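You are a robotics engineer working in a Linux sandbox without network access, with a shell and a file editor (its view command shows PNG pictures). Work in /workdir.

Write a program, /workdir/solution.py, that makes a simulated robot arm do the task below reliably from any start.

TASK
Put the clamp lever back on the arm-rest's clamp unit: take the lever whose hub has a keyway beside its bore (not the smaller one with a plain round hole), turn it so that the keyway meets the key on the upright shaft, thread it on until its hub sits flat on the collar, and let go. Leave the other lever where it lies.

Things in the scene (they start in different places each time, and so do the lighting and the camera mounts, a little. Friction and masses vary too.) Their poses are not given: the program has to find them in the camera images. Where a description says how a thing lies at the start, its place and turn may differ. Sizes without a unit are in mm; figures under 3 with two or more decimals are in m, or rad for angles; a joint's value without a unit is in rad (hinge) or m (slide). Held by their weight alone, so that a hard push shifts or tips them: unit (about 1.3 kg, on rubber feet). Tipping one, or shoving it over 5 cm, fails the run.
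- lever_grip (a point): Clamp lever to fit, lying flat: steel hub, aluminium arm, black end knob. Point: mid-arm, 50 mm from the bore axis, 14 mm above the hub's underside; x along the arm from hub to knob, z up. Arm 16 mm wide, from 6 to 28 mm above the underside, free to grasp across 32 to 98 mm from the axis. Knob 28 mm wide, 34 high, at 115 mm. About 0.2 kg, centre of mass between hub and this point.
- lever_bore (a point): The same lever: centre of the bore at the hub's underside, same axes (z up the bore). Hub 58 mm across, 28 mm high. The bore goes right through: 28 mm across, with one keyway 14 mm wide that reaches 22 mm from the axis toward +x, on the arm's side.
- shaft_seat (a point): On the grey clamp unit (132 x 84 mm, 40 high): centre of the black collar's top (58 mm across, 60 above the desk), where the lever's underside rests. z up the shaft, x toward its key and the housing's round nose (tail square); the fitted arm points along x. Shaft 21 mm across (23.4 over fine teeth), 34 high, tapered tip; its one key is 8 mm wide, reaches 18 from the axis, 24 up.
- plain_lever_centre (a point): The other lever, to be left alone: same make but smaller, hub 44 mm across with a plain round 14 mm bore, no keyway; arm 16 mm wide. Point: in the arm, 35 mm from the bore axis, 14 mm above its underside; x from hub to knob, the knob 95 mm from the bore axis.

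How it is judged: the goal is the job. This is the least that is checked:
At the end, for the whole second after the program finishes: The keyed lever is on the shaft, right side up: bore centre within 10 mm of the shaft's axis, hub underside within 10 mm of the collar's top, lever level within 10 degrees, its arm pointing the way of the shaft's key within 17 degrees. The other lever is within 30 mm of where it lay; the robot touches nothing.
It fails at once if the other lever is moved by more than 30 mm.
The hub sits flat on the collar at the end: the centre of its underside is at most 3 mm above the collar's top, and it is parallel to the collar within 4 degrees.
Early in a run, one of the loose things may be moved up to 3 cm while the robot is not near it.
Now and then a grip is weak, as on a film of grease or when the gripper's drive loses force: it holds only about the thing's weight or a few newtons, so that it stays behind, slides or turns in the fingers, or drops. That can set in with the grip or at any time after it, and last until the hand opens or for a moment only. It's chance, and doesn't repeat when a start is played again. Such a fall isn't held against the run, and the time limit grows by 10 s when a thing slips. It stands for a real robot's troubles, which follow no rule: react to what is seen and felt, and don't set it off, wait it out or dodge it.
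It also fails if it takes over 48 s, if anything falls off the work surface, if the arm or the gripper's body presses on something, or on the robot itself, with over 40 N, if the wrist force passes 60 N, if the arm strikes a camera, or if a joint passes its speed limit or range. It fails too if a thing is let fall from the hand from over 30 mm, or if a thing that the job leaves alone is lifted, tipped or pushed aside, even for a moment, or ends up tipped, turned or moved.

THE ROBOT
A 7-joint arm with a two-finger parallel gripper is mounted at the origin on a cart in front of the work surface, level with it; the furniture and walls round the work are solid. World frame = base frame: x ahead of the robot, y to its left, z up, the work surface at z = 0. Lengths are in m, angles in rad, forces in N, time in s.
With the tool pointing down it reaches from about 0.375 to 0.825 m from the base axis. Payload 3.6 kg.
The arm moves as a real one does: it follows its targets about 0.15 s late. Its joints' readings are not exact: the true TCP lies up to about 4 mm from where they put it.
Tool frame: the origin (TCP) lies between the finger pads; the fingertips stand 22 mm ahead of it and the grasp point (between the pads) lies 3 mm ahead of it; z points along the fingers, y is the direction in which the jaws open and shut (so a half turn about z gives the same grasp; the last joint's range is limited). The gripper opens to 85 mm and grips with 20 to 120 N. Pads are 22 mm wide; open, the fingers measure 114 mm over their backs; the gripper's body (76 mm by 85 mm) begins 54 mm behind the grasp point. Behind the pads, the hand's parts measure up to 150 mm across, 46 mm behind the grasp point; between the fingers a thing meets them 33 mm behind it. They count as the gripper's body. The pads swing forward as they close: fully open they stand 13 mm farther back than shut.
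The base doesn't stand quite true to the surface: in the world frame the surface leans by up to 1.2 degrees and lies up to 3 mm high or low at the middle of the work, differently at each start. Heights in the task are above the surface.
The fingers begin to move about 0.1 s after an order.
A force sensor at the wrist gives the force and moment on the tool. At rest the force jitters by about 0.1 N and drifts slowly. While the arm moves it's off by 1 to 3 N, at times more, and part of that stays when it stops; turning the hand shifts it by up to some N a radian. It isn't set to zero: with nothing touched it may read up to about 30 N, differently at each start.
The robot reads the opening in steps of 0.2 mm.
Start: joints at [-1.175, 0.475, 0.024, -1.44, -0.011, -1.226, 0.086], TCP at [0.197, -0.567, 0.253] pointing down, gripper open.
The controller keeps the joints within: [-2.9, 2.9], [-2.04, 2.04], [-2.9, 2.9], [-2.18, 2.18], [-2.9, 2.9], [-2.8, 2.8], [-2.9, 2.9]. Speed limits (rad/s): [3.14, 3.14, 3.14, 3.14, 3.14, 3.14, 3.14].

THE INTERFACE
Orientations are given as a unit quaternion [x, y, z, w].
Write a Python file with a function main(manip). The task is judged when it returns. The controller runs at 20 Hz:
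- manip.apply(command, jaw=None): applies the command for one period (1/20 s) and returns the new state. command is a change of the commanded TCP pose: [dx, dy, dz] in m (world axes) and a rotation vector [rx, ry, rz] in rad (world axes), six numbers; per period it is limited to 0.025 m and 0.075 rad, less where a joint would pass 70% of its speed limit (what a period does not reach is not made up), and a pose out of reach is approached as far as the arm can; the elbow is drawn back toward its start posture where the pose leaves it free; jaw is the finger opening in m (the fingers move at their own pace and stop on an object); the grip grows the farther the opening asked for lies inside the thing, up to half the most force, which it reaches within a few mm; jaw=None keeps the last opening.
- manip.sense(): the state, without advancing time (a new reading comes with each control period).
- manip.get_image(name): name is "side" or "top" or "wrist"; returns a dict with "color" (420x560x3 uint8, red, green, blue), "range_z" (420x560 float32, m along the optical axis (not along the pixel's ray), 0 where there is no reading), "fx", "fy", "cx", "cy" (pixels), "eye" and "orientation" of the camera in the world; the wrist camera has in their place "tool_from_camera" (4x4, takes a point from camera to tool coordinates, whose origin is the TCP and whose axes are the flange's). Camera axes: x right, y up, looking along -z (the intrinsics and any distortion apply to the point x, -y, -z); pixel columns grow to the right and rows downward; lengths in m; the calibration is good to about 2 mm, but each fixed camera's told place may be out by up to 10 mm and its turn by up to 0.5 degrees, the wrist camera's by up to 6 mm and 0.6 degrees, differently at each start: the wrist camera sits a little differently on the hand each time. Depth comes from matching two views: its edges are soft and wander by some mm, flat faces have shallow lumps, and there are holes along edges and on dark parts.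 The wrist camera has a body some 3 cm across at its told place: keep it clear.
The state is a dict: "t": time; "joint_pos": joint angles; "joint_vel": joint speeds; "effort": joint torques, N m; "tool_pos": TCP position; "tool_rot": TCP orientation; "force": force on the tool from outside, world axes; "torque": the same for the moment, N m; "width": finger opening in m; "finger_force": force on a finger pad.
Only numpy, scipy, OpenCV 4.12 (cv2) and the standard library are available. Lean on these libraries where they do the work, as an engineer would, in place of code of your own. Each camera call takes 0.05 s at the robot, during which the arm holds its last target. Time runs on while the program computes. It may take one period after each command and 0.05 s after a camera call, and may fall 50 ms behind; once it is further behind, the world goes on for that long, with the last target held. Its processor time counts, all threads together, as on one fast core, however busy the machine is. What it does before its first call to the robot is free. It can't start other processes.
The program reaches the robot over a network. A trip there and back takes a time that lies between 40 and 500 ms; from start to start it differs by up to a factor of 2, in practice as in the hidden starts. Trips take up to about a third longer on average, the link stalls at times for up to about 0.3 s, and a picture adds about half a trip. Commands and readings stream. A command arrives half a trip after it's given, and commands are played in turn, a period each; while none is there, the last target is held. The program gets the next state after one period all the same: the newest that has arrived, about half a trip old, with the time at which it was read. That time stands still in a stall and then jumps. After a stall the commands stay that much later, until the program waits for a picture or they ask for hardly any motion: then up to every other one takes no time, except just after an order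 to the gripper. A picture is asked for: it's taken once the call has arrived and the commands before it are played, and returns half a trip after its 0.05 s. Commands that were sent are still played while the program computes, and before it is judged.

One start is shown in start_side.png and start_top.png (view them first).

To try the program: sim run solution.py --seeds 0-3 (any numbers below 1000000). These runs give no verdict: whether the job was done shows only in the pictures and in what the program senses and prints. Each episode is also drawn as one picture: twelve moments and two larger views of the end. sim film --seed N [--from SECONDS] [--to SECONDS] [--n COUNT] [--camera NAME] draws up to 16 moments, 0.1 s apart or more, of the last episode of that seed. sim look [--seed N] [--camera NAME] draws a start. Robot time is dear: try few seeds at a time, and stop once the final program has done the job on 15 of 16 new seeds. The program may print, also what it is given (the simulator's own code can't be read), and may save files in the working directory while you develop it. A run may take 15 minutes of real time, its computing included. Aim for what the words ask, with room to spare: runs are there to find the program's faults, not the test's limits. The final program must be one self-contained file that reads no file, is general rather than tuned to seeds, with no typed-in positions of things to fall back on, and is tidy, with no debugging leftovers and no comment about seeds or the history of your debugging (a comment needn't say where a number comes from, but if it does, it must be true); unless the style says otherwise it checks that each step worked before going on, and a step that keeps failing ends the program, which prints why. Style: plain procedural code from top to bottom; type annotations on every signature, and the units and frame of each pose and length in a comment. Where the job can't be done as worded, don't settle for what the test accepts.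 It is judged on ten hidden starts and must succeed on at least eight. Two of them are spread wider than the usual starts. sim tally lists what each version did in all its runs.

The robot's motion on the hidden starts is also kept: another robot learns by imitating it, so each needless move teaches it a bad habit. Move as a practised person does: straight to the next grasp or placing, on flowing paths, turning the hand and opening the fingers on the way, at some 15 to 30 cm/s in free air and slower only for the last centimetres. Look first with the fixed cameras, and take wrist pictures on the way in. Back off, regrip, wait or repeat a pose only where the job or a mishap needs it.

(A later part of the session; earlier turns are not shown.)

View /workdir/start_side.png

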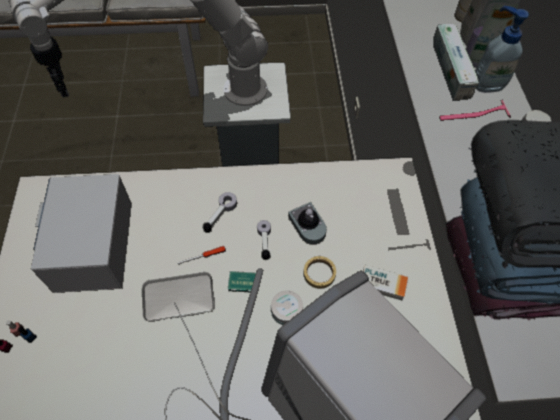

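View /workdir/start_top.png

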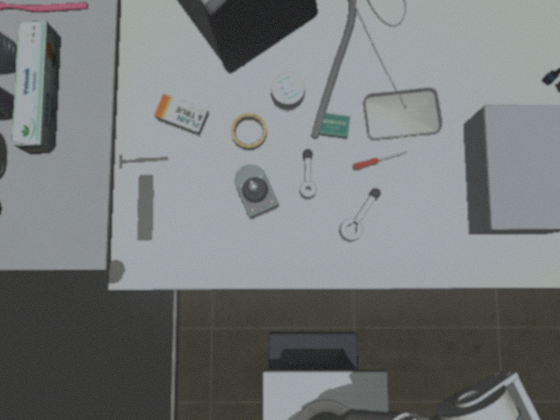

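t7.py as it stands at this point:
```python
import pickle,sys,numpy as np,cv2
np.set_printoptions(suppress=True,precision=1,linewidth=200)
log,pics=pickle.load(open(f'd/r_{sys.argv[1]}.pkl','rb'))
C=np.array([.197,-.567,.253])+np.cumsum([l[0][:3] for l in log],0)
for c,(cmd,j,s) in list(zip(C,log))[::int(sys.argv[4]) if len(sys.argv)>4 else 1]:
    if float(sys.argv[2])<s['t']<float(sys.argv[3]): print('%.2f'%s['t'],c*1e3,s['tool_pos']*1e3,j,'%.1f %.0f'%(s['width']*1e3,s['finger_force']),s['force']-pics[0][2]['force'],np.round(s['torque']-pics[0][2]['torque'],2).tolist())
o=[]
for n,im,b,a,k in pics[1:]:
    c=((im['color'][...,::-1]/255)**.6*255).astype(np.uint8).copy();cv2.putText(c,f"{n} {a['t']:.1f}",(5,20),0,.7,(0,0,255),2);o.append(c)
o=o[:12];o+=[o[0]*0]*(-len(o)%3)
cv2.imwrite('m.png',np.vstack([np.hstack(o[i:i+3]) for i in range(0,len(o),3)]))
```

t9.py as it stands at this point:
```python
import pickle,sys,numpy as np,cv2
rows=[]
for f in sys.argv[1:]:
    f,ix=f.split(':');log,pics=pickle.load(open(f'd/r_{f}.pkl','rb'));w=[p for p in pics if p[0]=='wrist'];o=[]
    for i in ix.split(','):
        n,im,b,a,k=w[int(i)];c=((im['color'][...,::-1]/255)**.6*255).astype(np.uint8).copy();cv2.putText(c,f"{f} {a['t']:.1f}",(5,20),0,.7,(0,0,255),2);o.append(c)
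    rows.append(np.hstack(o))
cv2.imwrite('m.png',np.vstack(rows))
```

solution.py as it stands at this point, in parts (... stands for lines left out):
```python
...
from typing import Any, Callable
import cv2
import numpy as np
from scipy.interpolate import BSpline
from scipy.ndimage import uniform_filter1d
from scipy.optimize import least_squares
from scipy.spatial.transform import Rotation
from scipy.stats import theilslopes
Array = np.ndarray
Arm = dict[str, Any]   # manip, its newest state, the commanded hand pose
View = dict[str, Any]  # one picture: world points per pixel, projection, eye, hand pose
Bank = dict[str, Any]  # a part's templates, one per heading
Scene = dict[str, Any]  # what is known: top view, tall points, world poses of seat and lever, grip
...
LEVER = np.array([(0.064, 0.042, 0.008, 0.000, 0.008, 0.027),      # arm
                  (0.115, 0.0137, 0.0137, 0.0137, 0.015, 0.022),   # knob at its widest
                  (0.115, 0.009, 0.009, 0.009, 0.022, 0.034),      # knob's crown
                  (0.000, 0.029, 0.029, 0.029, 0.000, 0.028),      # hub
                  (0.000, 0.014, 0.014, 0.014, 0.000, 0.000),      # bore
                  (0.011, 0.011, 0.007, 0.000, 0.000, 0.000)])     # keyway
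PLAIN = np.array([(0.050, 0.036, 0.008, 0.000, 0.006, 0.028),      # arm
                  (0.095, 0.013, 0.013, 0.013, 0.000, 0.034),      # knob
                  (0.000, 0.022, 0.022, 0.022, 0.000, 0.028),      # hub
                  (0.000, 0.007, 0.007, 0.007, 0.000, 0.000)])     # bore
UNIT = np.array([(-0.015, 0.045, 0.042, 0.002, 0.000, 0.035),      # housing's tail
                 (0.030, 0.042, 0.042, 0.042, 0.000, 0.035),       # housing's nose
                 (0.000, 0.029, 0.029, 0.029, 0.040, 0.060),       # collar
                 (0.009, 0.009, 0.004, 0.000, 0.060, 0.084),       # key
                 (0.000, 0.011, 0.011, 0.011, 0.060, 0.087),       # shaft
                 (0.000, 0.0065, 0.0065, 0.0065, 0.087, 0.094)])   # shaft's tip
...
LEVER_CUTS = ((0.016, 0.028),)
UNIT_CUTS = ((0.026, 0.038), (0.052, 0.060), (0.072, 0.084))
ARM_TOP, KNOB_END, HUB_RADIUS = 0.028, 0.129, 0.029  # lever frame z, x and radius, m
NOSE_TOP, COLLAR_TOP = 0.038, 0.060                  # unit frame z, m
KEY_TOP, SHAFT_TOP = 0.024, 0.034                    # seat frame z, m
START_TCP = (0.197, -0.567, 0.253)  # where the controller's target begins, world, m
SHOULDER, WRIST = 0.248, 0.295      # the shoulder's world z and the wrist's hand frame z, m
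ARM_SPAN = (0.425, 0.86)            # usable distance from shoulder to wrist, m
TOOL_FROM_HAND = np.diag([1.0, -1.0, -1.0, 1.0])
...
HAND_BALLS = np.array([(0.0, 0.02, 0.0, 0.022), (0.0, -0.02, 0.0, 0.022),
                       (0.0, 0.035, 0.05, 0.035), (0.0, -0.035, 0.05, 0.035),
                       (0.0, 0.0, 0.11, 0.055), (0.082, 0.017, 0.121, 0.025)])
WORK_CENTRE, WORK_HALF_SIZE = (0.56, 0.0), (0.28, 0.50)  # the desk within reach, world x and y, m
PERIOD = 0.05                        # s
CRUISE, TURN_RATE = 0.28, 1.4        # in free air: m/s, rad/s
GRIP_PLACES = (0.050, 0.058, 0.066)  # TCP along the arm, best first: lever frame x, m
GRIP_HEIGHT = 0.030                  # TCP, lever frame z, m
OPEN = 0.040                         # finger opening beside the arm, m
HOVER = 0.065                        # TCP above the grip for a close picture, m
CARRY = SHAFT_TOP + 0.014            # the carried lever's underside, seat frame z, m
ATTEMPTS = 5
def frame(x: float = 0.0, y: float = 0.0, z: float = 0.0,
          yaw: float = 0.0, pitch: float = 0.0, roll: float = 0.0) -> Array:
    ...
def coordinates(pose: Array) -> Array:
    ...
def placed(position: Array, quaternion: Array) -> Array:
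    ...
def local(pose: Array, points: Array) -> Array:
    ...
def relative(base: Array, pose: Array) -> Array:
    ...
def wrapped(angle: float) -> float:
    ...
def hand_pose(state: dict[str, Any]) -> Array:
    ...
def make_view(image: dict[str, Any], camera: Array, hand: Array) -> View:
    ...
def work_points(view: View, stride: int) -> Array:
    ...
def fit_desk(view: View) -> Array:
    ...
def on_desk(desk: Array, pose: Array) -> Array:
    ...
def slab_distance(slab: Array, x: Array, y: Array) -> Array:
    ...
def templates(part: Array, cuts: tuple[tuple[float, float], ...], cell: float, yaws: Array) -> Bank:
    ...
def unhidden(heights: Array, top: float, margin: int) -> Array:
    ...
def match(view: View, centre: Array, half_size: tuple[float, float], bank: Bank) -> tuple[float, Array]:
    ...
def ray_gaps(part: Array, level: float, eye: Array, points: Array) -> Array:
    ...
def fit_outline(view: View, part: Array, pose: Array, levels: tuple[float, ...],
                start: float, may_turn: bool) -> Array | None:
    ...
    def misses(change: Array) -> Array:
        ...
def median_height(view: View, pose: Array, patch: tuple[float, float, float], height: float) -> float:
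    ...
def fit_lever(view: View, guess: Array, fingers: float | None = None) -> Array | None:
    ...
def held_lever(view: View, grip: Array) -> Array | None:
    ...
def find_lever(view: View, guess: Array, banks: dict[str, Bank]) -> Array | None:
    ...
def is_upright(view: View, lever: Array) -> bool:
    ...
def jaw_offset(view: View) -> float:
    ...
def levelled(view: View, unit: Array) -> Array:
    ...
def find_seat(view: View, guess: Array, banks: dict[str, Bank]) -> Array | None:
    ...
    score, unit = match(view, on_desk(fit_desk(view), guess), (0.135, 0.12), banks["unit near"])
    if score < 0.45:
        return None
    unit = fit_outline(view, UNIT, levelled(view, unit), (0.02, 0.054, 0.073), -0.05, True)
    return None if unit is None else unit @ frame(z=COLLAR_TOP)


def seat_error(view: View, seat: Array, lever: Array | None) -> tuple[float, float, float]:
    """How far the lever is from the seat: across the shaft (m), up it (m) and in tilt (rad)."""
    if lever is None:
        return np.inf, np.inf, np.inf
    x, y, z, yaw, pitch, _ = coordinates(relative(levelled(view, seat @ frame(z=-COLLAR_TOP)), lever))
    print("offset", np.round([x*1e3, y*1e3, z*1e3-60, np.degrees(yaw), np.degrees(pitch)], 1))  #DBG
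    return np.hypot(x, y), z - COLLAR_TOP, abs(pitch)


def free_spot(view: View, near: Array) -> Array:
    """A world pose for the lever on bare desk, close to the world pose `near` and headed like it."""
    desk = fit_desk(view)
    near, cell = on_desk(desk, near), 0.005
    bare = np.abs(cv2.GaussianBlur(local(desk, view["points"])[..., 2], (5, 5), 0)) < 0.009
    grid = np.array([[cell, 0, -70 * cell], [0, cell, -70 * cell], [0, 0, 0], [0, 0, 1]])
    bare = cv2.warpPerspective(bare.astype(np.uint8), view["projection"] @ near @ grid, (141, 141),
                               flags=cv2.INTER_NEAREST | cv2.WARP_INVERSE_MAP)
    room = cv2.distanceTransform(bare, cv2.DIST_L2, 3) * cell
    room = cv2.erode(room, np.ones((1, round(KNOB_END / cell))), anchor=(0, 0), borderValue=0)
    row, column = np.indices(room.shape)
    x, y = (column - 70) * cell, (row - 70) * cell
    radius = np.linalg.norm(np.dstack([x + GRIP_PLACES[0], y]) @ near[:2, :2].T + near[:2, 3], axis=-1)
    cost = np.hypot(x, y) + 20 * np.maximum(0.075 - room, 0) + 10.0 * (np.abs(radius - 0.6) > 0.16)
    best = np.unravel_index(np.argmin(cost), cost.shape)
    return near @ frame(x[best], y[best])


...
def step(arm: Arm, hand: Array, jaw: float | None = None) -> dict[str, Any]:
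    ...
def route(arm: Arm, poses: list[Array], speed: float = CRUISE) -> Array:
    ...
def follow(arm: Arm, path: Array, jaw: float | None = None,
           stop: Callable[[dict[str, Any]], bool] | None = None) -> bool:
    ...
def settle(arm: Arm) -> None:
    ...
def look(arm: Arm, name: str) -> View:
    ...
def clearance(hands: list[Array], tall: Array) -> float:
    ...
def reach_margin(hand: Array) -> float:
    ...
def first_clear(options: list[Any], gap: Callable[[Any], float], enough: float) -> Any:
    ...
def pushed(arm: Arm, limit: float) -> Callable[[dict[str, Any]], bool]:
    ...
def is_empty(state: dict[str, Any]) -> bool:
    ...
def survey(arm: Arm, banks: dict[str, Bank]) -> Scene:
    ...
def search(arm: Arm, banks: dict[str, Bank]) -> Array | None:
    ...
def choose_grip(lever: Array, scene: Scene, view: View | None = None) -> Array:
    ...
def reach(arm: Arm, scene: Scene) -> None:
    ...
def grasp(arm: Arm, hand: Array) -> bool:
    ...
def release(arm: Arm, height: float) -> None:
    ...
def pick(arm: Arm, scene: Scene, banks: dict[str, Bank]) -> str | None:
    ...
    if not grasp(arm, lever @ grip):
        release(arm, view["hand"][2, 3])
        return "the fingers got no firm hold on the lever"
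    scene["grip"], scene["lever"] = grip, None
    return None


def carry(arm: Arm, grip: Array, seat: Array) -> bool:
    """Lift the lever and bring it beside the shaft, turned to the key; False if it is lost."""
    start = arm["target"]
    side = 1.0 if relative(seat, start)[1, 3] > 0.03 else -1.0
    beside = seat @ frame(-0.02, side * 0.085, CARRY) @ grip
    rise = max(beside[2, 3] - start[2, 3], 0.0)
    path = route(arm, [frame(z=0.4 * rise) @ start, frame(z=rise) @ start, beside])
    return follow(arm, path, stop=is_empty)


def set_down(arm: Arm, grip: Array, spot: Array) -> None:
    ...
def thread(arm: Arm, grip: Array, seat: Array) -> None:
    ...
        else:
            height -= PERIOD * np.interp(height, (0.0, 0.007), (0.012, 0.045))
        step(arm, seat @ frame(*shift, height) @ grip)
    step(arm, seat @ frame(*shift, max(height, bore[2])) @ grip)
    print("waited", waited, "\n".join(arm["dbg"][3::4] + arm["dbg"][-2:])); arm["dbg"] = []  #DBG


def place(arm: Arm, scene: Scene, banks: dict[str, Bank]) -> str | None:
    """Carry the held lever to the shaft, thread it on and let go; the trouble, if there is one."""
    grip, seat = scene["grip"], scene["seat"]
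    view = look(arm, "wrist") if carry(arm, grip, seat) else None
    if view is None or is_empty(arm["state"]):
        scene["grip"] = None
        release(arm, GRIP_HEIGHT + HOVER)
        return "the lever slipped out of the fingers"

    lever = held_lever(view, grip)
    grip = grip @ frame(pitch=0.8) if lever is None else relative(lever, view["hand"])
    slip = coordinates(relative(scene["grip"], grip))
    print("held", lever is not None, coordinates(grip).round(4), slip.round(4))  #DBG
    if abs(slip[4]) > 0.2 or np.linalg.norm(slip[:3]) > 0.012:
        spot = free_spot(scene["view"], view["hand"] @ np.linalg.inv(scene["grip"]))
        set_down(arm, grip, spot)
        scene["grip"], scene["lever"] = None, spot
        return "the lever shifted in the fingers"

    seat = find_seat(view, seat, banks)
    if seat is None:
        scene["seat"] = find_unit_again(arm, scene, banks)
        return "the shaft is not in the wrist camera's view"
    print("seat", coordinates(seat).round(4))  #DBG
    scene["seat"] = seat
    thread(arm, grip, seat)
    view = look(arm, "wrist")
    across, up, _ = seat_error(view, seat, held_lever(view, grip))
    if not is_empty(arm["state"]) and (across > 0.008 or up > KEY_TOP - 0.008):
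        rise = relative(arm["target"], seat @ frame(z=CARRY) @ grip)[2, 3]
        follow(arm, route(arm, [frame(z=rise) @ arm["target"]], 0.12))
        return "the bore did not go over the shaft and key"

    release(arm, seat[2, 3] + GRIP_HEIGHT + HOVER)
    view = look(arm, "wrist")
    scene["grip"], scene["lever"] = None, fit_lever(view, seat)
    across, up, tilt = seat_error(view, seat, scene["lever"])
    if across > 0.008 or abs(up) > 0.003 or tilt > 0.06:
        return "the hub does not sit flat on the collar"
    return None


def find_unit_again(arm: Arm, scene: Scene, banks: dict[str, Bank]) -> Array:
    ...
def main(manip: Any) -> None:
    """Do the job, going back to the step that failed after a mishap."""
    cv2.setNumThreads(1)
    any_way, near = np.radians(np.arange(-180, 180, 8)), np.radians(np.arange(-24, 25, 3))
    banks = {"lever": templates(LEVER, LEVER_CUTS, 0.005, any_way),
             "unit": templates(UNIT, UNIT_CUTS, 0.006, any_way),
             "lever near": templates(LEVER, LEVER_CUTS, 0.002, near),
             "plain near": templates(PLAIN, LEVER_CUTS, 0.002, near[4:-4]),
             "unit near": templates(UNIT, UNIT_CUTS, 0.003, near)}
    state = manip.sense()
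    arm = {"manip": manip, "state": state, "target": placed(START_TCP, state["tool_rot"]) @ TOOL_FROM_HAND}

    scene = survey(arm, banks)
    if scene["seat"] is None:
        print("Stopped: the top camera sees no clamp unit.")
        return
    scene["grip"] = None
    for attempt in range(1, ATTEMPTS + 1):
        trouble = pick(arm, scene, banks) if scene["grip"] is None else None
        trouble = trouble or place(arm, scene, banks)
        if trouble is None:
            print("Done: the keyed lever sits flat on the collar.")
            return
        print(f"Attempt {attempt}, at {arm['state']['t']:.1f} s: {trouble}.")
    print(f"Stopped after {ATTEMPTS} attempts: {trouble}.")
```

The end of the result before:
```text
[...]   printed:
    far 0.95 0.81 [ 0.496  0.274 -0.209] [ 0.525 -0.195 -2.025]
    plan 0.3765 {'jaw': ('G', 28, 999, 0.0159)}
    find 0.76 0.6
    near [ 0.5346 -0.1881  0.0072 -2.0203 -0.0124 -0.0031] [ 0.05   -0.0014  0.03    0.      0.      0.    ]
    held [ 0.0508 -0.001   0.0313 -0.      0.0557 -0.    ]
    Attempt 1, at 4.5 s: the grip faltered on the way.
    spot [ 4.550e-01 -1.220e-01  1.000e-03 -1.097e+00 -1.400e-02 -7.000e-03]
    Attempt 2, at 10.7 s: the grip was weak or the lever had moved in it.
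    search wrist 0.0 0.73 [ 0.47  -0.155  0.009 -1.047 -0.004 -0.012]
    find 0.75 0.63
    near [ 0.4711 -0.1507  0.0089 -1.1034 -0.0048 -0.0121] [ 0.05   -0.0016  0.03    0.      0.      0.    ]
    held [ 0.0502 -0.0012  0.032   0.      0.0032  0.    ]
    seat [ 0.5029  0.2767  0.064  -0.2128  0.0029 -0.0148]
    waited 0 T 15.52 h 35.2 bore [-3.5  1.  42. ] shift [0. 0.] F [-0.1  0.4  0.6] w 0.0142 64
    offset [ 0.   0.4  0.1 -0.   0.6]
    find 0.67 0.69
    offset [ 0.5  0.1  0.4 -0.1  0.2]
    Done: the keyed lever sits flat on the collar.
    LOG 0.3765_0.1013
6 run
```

```bash
cd /workdir; python3 t7.py 0.4173_0.0746 5.2 10.3 2; python3 t9.py 0.3965_0.1021:0,1,2 0.4173_0.0746:1,2,3 0.3658_0.1021:1,2,3
```

View /workdir/m.png

```text
5.21 [ 620.2 -164.7  114.3] [ 620.2 -225.6   85.5] None 14.4 62 [ 1.3  0.7 -2.6] [-0.2, -0.06, 0.39]
5.31 [ 618.5 -137.5  117.7] [ 622.1 -209.5  102.2] None 14.4 62 [ 1.9  0.8 -0.7] [-0.19, -0.11, 0.36]
5.41 [ 616.8 -110.2  120.6] [ 622.6 -179.6  110.2] None 14.4 62 [-0.3  0.9 -2.8] [-0.05, -0.11, 0.32]
5.51 [615.2 -82.9 123.2] [ 621.3 -148.9  115.4] None 14.4 62 [ 0.8  1.4 -1. ] [-0.06, -0.08, 0.26]
5.61 [613.5 -55.5 125.5] [ 619.9 -120.5  119.2] None 14.4 62 [-0.4  2.7 -1. ] [-0.05, -0.07, 0.22]
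5.71 [611.8 -28.2 127.6] [617.9 -93.6 122.2] None 14.4 62 [ 0.2  0.2 -3.8] [-0.05, -0.06, 0.19]
5.81 [610.1  -0.8 129.6] [616.  -66.2 124.7] 0.01593 14.4 62 [-0.4  2.3 -2. ] [-0.04, -0.07, 0.12]
5.91 [608.4  26.6 131.5] [614.  -38.9 127. ] 0.01593 14.4 62 [-1.5  0.6  0.8] [-0.05, -0.06, 0.08]
6.01 [606.8  54.  133.3] [612.1 -11.6 129.2] 0.01593 15.9 9 [ 0.1  1.8 -0.6] [-0.04, -0.04, 0.02]
6.11 [606.8  54.  133.3] [610.2  15.9 131.3] 0.01593 15.9 2 [ 1.8  1.6 -1.7] [0.11, 0.03, -0.01]
6.22 [606.8  54.  133.3] [607.2  43.9 132.9] 0.01593 15.9 2 [0.8 0.3 0.7] [-0.05, -0.04, -0.07]
6.58 [606.8  54.  134.6] [606.7  54.4 133.8] 0.01593 15.9 1 [ 0.6 -0.1 -1.9] [0.04, 0.05, -0.09]
6.68 [606.8  54.  140.7] [606.6  54.  133.8] 0.0 15.9 1 [ 0.1 -0.3 -2.2] [0.04, 0.04, -0.09]
6.78 [606.8  54.  151.9] [606.2  53.8 133.8] None 15.9 1 [ 1.2 -0.3 -2.1] [0.05, -0.03, -0.09]
6.88 [606.8  54.  164.2] [604.3  53.5 136.5] None 13.4 61 [-0.9 -0.2 -4.1] [0.03, 0.04, -0.09]
6.98 [606.8  54.  172.9] [605.1  53.7 145.3] None 13.4 58 [ 0.4 -1.4 -3.4] [0.05, 0.02, -0.09]
7.08 [606.8  54.  176.6] [606.1  54.  156.9] None 13.4 58 [ 0.2 -0.9 -2.3] [0.03, 0.02, -0.1]
7.19 [606.   57.  175.2] [606.7  54.1 167.9] None 13.4 58 [-0.1  0.4 -0.5] [0.03, 0.04, -0.08]
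7.28 [604.6  62.1 169.7] [606.8  54.3 173.5] None 13.4 58 [ 0.1 -0.1 -1.5] [0.0, 0.02, -0.09]
7.38 [603.1  67.7 159.4] [606.4  55.8 174.9] None 13.4 59 [ 0.8 -1.1 -1.3] [0.01, -0.01, -0.08]
7.48 [601.9  72.3 148.3] [606.8  59.3 174.7] None 13.4 59 [ 0.5 -0.4 -0.2] [0.02, 0.02, -0.11]
7.58 [601.5  73.7 140.1] [607.4  64.9 169.1] None 13.4 58 [ 1.  -1.2 -1.4] [0.07, -0.11, -0.09]
7.68 [601.5  73.9 136.6] [604.1  70.8 157.8] None 13.4 58 [ 0.2  1.9 -2.1] [0.12, 0.07, -0.09]
7.79 [603.2  70.6 133.6] [602.   73.3 146.8] 0.0145 13.4 59 [ 0.3  0.8 -1.2] [0.03, 0.03, -0.1]
7.88 [606.6  64.3 127.6] [601.7  74.  140.9] 0.0145 13.4 59 [ 0.2  0.8 -2.5] [0.03, 0.05, -0.07]
7.99 [609.8  58.3 121.6] [602.8  72.7 136.4] 0.0145 14.6 32 [ 0.6 -0.9 -1.4] [0.01, 0.01, -0.09]
8.08 [612.9  52.5 115.6] [604.   69.1 130.8] 0.0145 14.6 31 [-0.3 -0.2 -2.1] [0.05, 0.02, -0.07]
8.19 [615.8  47.1 109.6] [606.1  62.4 123.6] 0.0145 14.6 31 [ 0.3  0.5 -2.2] [0.01, 0.05, -0.09]
8.29 [618.6  41.9 103.5] [610.   56.3 118.1] 0.0145 14.6 31 [-0.1  0.3 -2.4] [0.02, 0.02, -0.09]
8.39 [621.2  37.   97.5] [613.6  50.5 112.4] 0.0145 14.6 31 [-0.2  0.5 -2.2] [0.02, 0.03, -0.1]
8.49 [623.6  32.4  91.5] [617.2  44.9 107.3] 0.0145 14.6 32 [-2.1  0.1 16.7] [-0.07, 0.33, -0.08]
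8.59 [626.   28.1  91.5] [623.5  37.7 106. ] 0.0145 14.6 31 [-0.9 -0.6 31.7] [-0.32, 0.37, -0.09]
8.68 [628.4  23.7  91.5] [628.8  28.9 103. ] 0.0145 14.6 28 [ 1.6 -3.8 29.9] [-0.85, -0.15, -0.06]
8.78 [630.8  19.4  91.5] [631.3  18.9  99.4] 0.0145 14.6 26 [ 3.  -5.4 23.6] [-1.04, -0.65, -0.09]
8.89 [633.2  15.1  91.5] [633.7  14.7  97.5] 0.0145 14.6 25 [ 1.8 -5.3 17.7] [-0.83, -0.47, -0.08]
8.98 [635.6  10.7  91.5] [634.8  11.6  95.9] 0.0145 14.6 24 [ 0.8 -3.1 11.4] [-0.52, -0.3, -0.1]
9.09 [638.    6.4  89.4] [636.2   8.3  94.4] 0.0145 14.6 23 [ 1.  -2.1  6.9] [-0.19, -0.15, -0.09]
9.18 [640.3   2.2  85.4] [637.9   7.3  93.6] 0.0145 14.6 23 [ 0.7 -1.4  6.7] [-0.25, -0.03, -0.05]
9.29 [642.4  -1.9  80.6] [639.3   3.8  91.6] 0.0145 14.6 23 [-0.3 -1.   4.4] [-0.01, -0.0, -0.09]
9.39 [644.2  -5.3  74.8] [641.4  -0.4  88.4] 0.0145 14.6 23 [-0.1 -2.5  5.6] [-0.27, -0.1, -0.1]
9.48 [644.1  -5.3  69.8] [642.7  -3.4  84.5] 0.0145 14.6 23 [ 1.  -1.7  4.5] [-0.13, -0.08, -0.08]
9.59 [644.   -5.3  63.9] [644.   -6.3  78.4] 0.0145 14.6 23 [ 0.9 -1.5  4. ] [-0.13, -0.07, -0.09]
9.69 [644.   -5.4  57.9] [644.6  -6.7  73. ] 0.0145 14.6 24 [ 0.7 -1.4  3.7] [-0.07, 0.0, -0.08]
9.78 [643.9  -5.4  53.1] [645.8  -7.3  68.5] 0.0145 14.6 24 [ 0.8 -1.3  4.5] [-0.11, 0.05, -0.08]
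9.89 [643.9  -5.4  51.1] [646.2  -6.6  62.5] 0.04 14.6 25 [ 1.5 -1.4  4. ] [-0.02, -0.01, -0.09]
9.99 [643.9  -5.4  51.1] [645.4  -5.8  56.8] 0.04 14.6 26 [ 0.6 -1.2  3.6] [-0.02, -0.01, -0.1]
10.09 [643.9  -5.4  51.1] [644.4  -5.1  52.9] 0.04 19.3 0 [ 0.5 -0.  -0.1] [0.0, 0.03, -0.1]
10.18 [643.9  -5.4  52.3] [643.3  -4.   51.4] None 32.9 0 [ 0.5  0.2 -0.4] [-0.0, 0.02, -0.09]
10.29 [643.9  -5.4  58.7] [643.3  -2.2  51.2] None 40.1 0 [ 0.2 -0.1  0.5] [-0.0, 0.02, -0.09]
```

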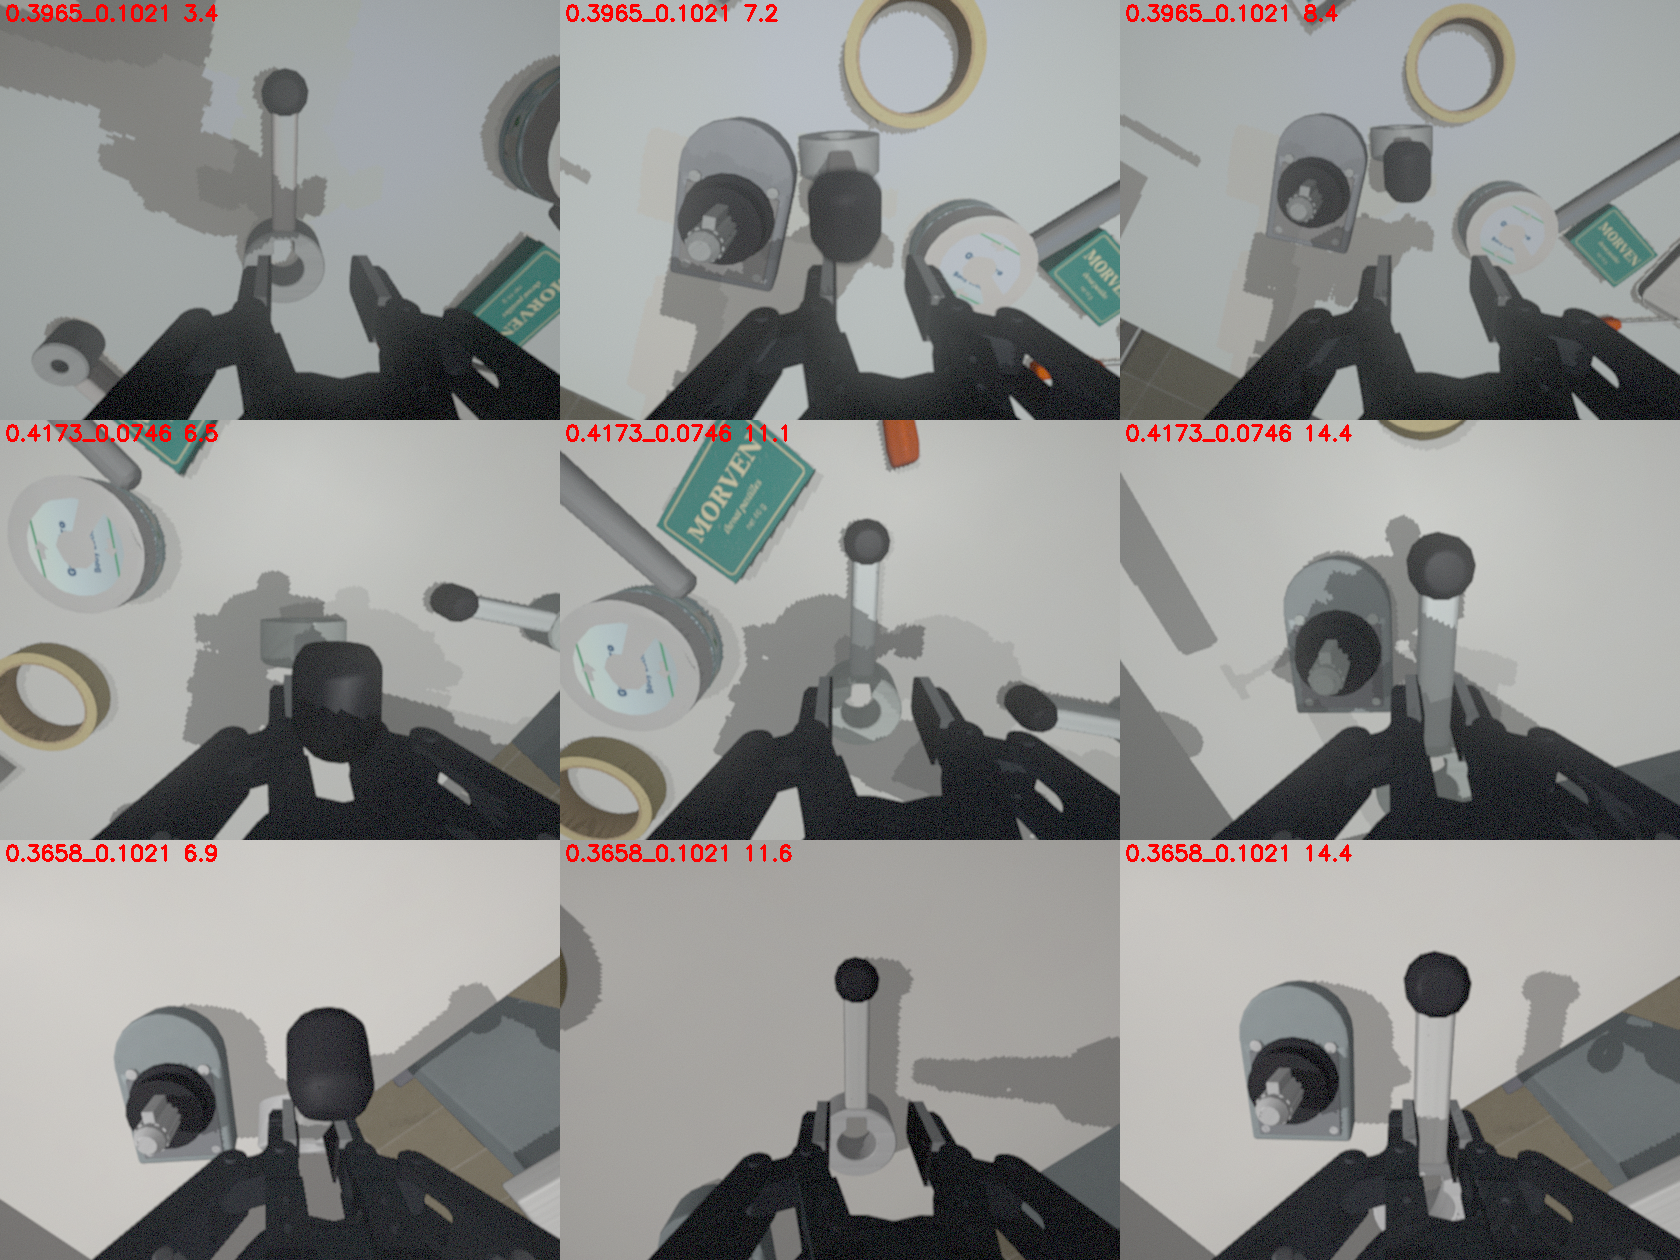

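```bash
cd /workdir; python3 - <<'E'
s=open('src.py').read()
def rep(a,b):
    global s
    assert s.count(a)==1,a
    s=s.replace(a,b)
def block(a,b,new):
    global s
    i=s.index(a);j=s.index(b,i) if b else len(s);s=s[:i]+new+s[j:]
rep("LIGHT = 0.0145 ","LIGHT = 0.0152 ")
block('def seat_error','def free_spot','''def seat_error(view: View, seat: Array, lever: Array) -> tuple[float, float, float, float]:
    """How far the lever is from the seat: across the shaft and up it (m), in heading and in tilt (rad)."""
    x, y, z, yaw, pitch, roll = coordinates(relative(levelled(view, seat @ frame(z=-COLLAR_TOP)), lever))
    if np.hypot(x, y) < 0.05: print("offset", np.round([x*1e3, y*1e3, z*1e3-60, np.degrees(yaw), np.degrees(pitch)], 1))  #DBG
    return np.hypot(x, y), z - COLLAR_TOP, abs(yaw), np.hypot(pitch, roll)


def is_seated(scene: Scene) -> bool:
    """Whether the last wrist view shows the lever on the shaft, flat on the collar and along the key."""
    across, up, turn, tilt = seat_error(scene["wrist"], scene["seat"], scene["lever"])
    return across < 0.008 and abs(up) < 0.0025 and turn < 0.2 and tilt < 0.055


''')
block('def pick(','def carry(','''def locate(arm: Arm, scene: Scene, banks: dict[str, Bank]) -> str | None:
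    """Get the open hand over the keyed lever and measure its pose into `scene`; the trouble, if any."""
    view = None
    if scene["lever"] is None:
        view = look(arm, "wrist")
        scene["lever"] = search(arm, view, banks)
    if scene["lever"] is None:
        rise_to(arm, 0.2)  # for a wider view
        return "the keyed lever is nowhere to be seen"
    hover = frame(z=HOVER) @ scene["lever"] @ choose_grip(scene["lever"], scene)
    away = coordinates(relative(hover, arm["target"]))
    if np.linalg.norm(away[:3]) > 0.03 or abs(away[3]) > 0.2:
        reach(arm, hover, scene["tall"])
        view = None
    view = scene["wrist"] = view or look(arm, "wrist")
    scene["lever"] = find_lever(view, scene["lever"], banks)
    if scene["lever"] is None:
        return "the wrist camera finds no keyed lever that can be gripped"
    if not is_upright(view, scene["lever"]):
        return "the keyed lever lies upside down"
    return None


def pick(arm: Arm, scene: Scene) -> str | None:
    """Grip the located lever and note the grip in `scene`; the trouble, if any."""
    grip = choose_grip(scene["lever"], scene, scene["wrist"])
    print("near", coordinates(scene["lever"]).round(3), coordinates(grip).round(4))  #DBG
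    if not grasp(arm, scene["lever"] @ grip):
        open_fingers(arm)
        rise_to(arm, scene["wrist"]["hand"][2, 3])
        return "the fingers got no firm hold on the lever"
    scene["grip"], scene["lever"] = grip, None
    return None


''')
rep('''    start, seat = arm["target"], scene["seat"]
''','''    seat = scene["seat"]
    if np.linalg.norm(relative(seat, arm["target"] @ np.linalg.inv(scene["grip"]))[:2, 3]) < 0.05:
        rise_to(arm, seat[2, 3] + CARRY + GRIP_HEIGHT, 0.12)  # straight off the shaft first
    start = arm["target"]
''')
block('def place(','def main(','''def find_seat_from_side(arm: Arm, scene: Scene, banks: dict[str, Bank]) -> Array:
    """The seat's world pose by the side camera, or the old one if that sees no unit."""
    view = look(arm, "side")
    score, unit = match(view, fit_desk(view) @ frame(*WORK_CENTRE), WORK_HALF_SIZE, banks["unit"])
    print("side", score)  #DBG
    return unit @ frame(z=COLLAR_TOP) if score > 0.6 else scene["seat"]


def place(arm: Arm, scene: Scene, banks: dict[str, Bank]) -> str | None:
    """Carry the held lever to the shaft, thread it on and let go; the trouble, if any."""
    arrived = carry(arm, scene)
    trouble = check_hold(arm, scene)
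    if trouble or not arrived:
        return trouble or "the grip faltered on the way"
    seat = find_seat(scene["wrist"], scene["seat"], banks)
    if seat is None:
        scene["seat"] = find_seat_from_side(arm, scene, banks)
        return "the shaft is not in the wrist camera's view"
    print("seat", coordinates(seat).round(4))  #DBG
    scene["seat"] = seat

    if not thread(arm, scene["grip"], seat):
        return check_hold(arm, scene) or "the grip faltered beside the shaft"
    view = look(arm, "wrist")
    if not is_empty(arm["state"]):
        lever = held_lever(view, scene["grip"])
        across, up, _, _ = (np.inf,) * 4 if lever is None else seat_error(view, seat, lever)
        if across > 0.008 or up > KEY_TOP - 0.008:
            rise_to(arm, seat[2, 3] + CARRY + GRIP_HEIGHT, 0.12)
            return check_hold(arm, scene) or "the bore did not go over the shaft and key"
    open_fingers(arm)
    rise_to(arm, seat[2, 3] + GRIP_HEIGHT + HOVER)
    scene["grip"], scene["lever"] = None, seat
    return None


''')
block('    for attempt in range(1',None,'''    for attempt in range(1, ATTEMPTS + 1):
        trouble = None
        if scene["grip"] is None:
            trouble = locate(arm, scene, banks)
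            if trouble is None and is_seated(scene):  # a lever that slipped over the shaft may seat itself
                break
            trouble = trouble or pick(arm, scene)
        trouble = trouble or place(arm, scene, banks) or locate(arm, scene, banks)
        if trouble is None and is_seated(scene):
            break
        trouble = trouble or "the hub does not sit flat on the collar"
        print(f"Attempt {attempt}, at {arm['state']['t']:.1f} s: {trouble}.")
    else:
        print(f"Stopped after {ATTEMPTS} attempts: {trouble}.")
        return
    print("Done: the keyed lever sits flat on the collar.")
''')
open('src.py','w').write(s)
s=open('wrap2.txt').read()
s+='''
_survey=survey
def survey(arm,banks):
    sc=_survey(arm,banks);k='%.4f'%sc['view']['eye'][0];P=PLANS.get(k,{})
    if 'guess' in P: sc['seat']=sc['seat']@frame(*P['guess'])
    if 'wall' in P: sc['tall']=np.vstack([sc['tall']]+[(sc['lever']@frame(P['wall'],y,.17))[:3,3] for y in np.arange(-.1,.1,.01)])
    return sc
'''
open('wrap2.txt','w').write(s)
E
(cat src.py wrap.txt wrap2.txt; echo "PLANS={'0.3785':dict(jaw=('T',14,999,.0165)),'0.3782':dict(guess=(0,.05,0)),'0.4096':dict(guess=(.045,.03,0)),'0.3690':dict(wall=.145),'0.3900':dict(guess=(-.04,-.035,0))}") > dev.py;  sim run dev.py --seeds 5,10,15,17,19 | grep -v 'drawn\|^    T '
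sed '/^def main/,$d' src.py > ex2.py; cat >> ex2.py <<'E'
def main(manip):
    st=manip.sense();arm={"manip":manip,"state":st,"target":placed(START_TCP,st["tool_rot"])@TOOL_FROM_HAND}
    for x,y,tw in((.44,-.2,3.13),(.55,.1,-.3),(.66,-.15,-3.13),(.5,.0,-.3),(.45,-.05,-3.13)):
        g=frame(x,y,.12,yaw=np.arctan2(y,x)+tw);follow(arm,route(arm,[frame(z=.08)@g,g]));t=arm['state']['t'];settle(arm)
        print(round(arm['state']['t']-t,2),coordinates(relative(g,hand_pose(arm['state']))).round(3),arm['state']['joint_pos'].round(2))
        for i in range(10):step(arm,arm['target'])
        print('   ',coordinates(relative(g,hand_pose(arm['state']))).round(3),arm['state']['joint_pos'].round(2))
E
sim run ex2.py --seeds 2
```

```text
seed 5: ran (11.74 s, 0.25 s of it while the program computed)
  peaks (forces smoothed over 0.04 s; joint_speed as a share of its limit): {'wrist_N': 9.39, 'joint_speed': 0.24}
  printed:
    far 0.94 0.84 [ 0.496  0.346 -0.349] [ 0.48  -0.165 -0.209]
    plan 0.3782 {'guess': (0, 0.05, 0)}
    find 0.8 0.63
    near [ 0.508 -0.187 -0.01  -0.196  0.001  0.013] [0.05   0.0009 0.03   0.     0.     0.    ]
    held [ 0.0512  0.0016  0.0312 -0.      0.0597  0.    ]
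    seat [ 0.504   0.3422  0.0597 -0.2994  0.003   0.0122]
    waited 0 T 7.92 h 35.2 bore [-1.4 -1.6 41.9] shift [0. 0.] F [ 0.6  0.2 -0. ] w 0.0148 59
    offset [ 0.2  0.6  0.5 -0.1  0.6]
    find 0.63 0.69
    offset [ 0.6  1.3  0.1 -0.6  0. ]
    Done: the keyed lever sits flat on the collar.
    LOG 0.3782_0.0709
seed 10: ran (12.61 s, 0.47 s of it while the program computed)
  peaks (forces smoothed over 0.04 s; joint_speed as a share of its limit): {'wrist_N': 9.8, 'joint_speed': 0.23}
  printed:
    far 0.94 0.74 [ 0.646  0.142 -0.489] [ 0.425 -0.05  -1.327]
    plan 0.4096 {'guess': (0.045, 0.03, 0)}
    find 0.76 0.62
    near [ 0.429 -0.053 -0.    -1.32   0.007 -0.009] [ 0.05   -0.0043  0.03    0.      0.      0.    ]
    held [ 0.0499 -0.0042  0.0307  0.     -0.0048 -0.    ]
    side 0.8110840320587158
    Attempt 1, at 6.5 s: the shaft is not in the wrist camera's view.
    held [ 0.05   -0.0042  0.0306 -0.     -0.0058 -0.    ]
    seat [ 0.6373  0.1497  0.0594 -0.4844  0.014   0.0039]
    waited 0 T 8.52 h 35.2 bore [-1.1 -2.5 43.4] shift [0. 0.] F [ 1.8  0.2 -0.1] w 0.0146 60
    offset [ 0.3  0.3 -0.8  0.  -0.3]
    find 0.64 0.67
    offset [ 1.1  0.9 -0.3  0.  -0.2]
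    Done: the keyed lever sits flat on the collar.
    LOG 0.4096_0.0781
seed 15: ran (13.0 s, 0.42 s of it while the program computed)
  peaks (forces smoothed over 0.04 s; joint_speed as a share of its limit): {'wrist_N': 8.59, 'joint_speed': 0.18}
  printed:
    far 0.93 0.72 [ 0.64   0.256 -0.628] [ 0.505  0.09  -1.047]
    plan 0.3785 {'jaw': ('T', 14, 999, 0.0165)}
    find 0.81 0.65
    near [ 0.502  0.058  0.    -0.992  0.015  0.014] [ 0.05   -0.0058  0.03    0.      0.      0.    ]
    Attempt 1, at 6.3 s: the lever slipped out of the fingers.
    search wrist 0.0 0.67 [ 0.505  0.055  0.002 -1.047  0.019  0.012]
    find 0.77 0.58
    near [ 0.499  0.058  0.002 -0.996  0.018  0.013] [ 0.05   -0.0057  0.03    0.      0.      0.    ]
    held [ 0.0497 -0.0057  0.0318  0.     -0.0009  0.    ]
    seat [ 0.6463  0.252   0.0645 -0.6347  0.0136  0.0164]
    Attempt 2, at 11.1 s: the lever slipped out of the fingers.
    search wrist 0.0 0.28 [ 7.550e-01  1.800e-01  2.000e-03  2.862e+00 -7.000e-03 -2.000e-02]
    search wrist 0.03 0.24 [ 0.65   0.249  0.034 -0.768  0.015  0.014]
    search wrist 0.06 0.55 [ 0.645  0.249  0.064 -0.628  0.013  0.016]
    search wrist 0.08 0.19 [ 0.705  0.263  0.084  1.745 -0.021 -0.003]
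    search top 0.0 0.45 [ 0.42  -0.17  -0.003 -0.07   0.001  0.02 ]
    search side 0.0 0.47 [ 0.435 -0.175 -0.006 -0.07  -0.004  0.015]
    find 0.61 0.64
    offset [-2.2  1.1 -0.4 -4.7 -0.1]
    Done: the keyed lever sits flat on the collar.
    LOG 0.3785_0.0578
seed 17: ran (13.62 s, 0.33 s of it while the program computed)
  peaks (forces smoothed over 0.04 s; joint_speed as a share of its limit): {'wrist_N': 17.26, 'joint_speed': 0.44}
  printed:
    far 0.93 0.78 [ 0.622  0.16  -0.209] [ 0.555 -0.08   2.723]
    plan 0.3900 {'guess': (-0.04, -0.035, 0)}
    find 0.69 0.58
    near [ 0.563 -0.092  0.     2.704 -0.01  -0.021] [ 0.05   -0.0016  0.03    0.      0.      0.    ]
    held [ 0.0507 -0.0007  0.0305 -0.     -0.0095  0.    ]
    seat [ 0.6534  0.1675  0.0644 -0.1842 -0.001   0.0052]
    waited 0 T 9.71 h 35.2 bore [-2.  -1.6 43. ] shift [0. 0.] F [-0.4  0.9  0.3] w 0.0144 62
    offset [ 0.6  0.3  0.1 -0.2  0.6]
    find 0.68 0.69
    offset [ 0.7  1.3  0.1 -1.1  0.1]
    Done: the keyed lever sits flat on the collar.
    LOG 0.3900_0.0829
seed 19: ran (13.32 s, 0.54 s of it while the program computed)
  peaks (forces smoothed over 0.04 s; joint_speed as a share of its limit): {'wrist_N': 12.11, 'joint_speed': 0.43}
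  printed:
    far 0.95 0.7 [ 0.586  0.274 -0.628] [ 0.665 -0.115 -2.723]
    plan 0.3690 {'wall': 0.145}
    find 0.68 0.58
    near [ 0.661 -0.137 -0.004 -2.715  0.005 -0.   ] [ 0.05   -0.0036  0.03    0.     -0.3     0.    ]
    held [ 0.0506 -0.0033  0.0305 -0.     -0.3008  0.    ]
    side 0.8569657802581787
    Attempt 1, at 7.5 s: the shaft is not in the wrist camera's view.
    held [ 0.0505 -0.0032  0.0305 -0.     -0.2978  0.    ]
    seat [ 0.5545  0.2635  0.0603 -0.6282 -0.0116  0.0146]
    waited 0 T 9.37 h 35.2 bore [ 0.5 -2.2 42.9] shift [0. 0.] F [ 0.6  1.1 -0. ] w 0.0146 61
    offset [-0.2  0.5 -0.3 -0.3  0.4]
    find 0.61 0.67
    offset [ 0.1  0.9 -0.  -0.5  0. ]
    Done: the keyed lever sits flat on the collar.
    LOG 0.3690_0.0739
5 run
seed 2: ran (18.17 s)
  peaks (forces smoothed over 0.04 s; joint_speed as a share of its limit): {'wrist_N': 1.36, 'joint_speed': 0.49}
  printed:
    0.25 [-0.     0.002  0.005 -0.023 -0.001 -0.003] [-0.74  0.36  0.51 -2.03 -0.24 -0.8  -2.77]
        [-0.    -0.     0.    -0.005 -0.005 -0.004] [-0.74  0.37  0.51 -2.04 -0.24 -0.8  -2.78]
    0.2 [-0.004  0.     0.003  0.027  0.001 -0.004] [ 0.35  0.56 -0.12 -1.7   0.08 -0.89  0.29]
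        [-0.     0.001 -0.    -0.005 -0.005 -0.004] [ 0.35  0.56 -0.12 -1.7   0.07 -0.88  0.33]
    0.2 [ 0.001  0.004  0.005  0.014 -0.005 -0.005] [ 0.11  0.91 -0.58 -1.2   0.49 -1.18  2.86]
        [ 0.    -0.004  0.001 -0.    -0.007 -0.004] [ 0.13  0.93 -0.6  -1.19  0.52 -1.18  2.87]
    0.25 [ 0.002 -0.002  0.004 -0.024 -0.007 -0.003] [ 0.01  0.43  0.1  -1.9  -0.07 -0.81  0.47]
        [-0.001 -0.    -0.    -0.004 -0.004 -0.005] [ 0.04  0.43  0.08 -1.91 -0.05 -0.8   0.45]
    0.2 [-0.003 -0.001  0.006  0.022 -0.002 -0.004] [ 0.41  0.54 -0.58 -1.87  0.39 -0.85  2.85]
        [-0.    -0.     0.    -0.005 -0.005 -0.004] [ 0.42  0.56 -0.59 -1.87  0.41 -0.84  2.86]
seed 2 drawn, picture: /workdir/pics/film_46_2.png
1 run
```

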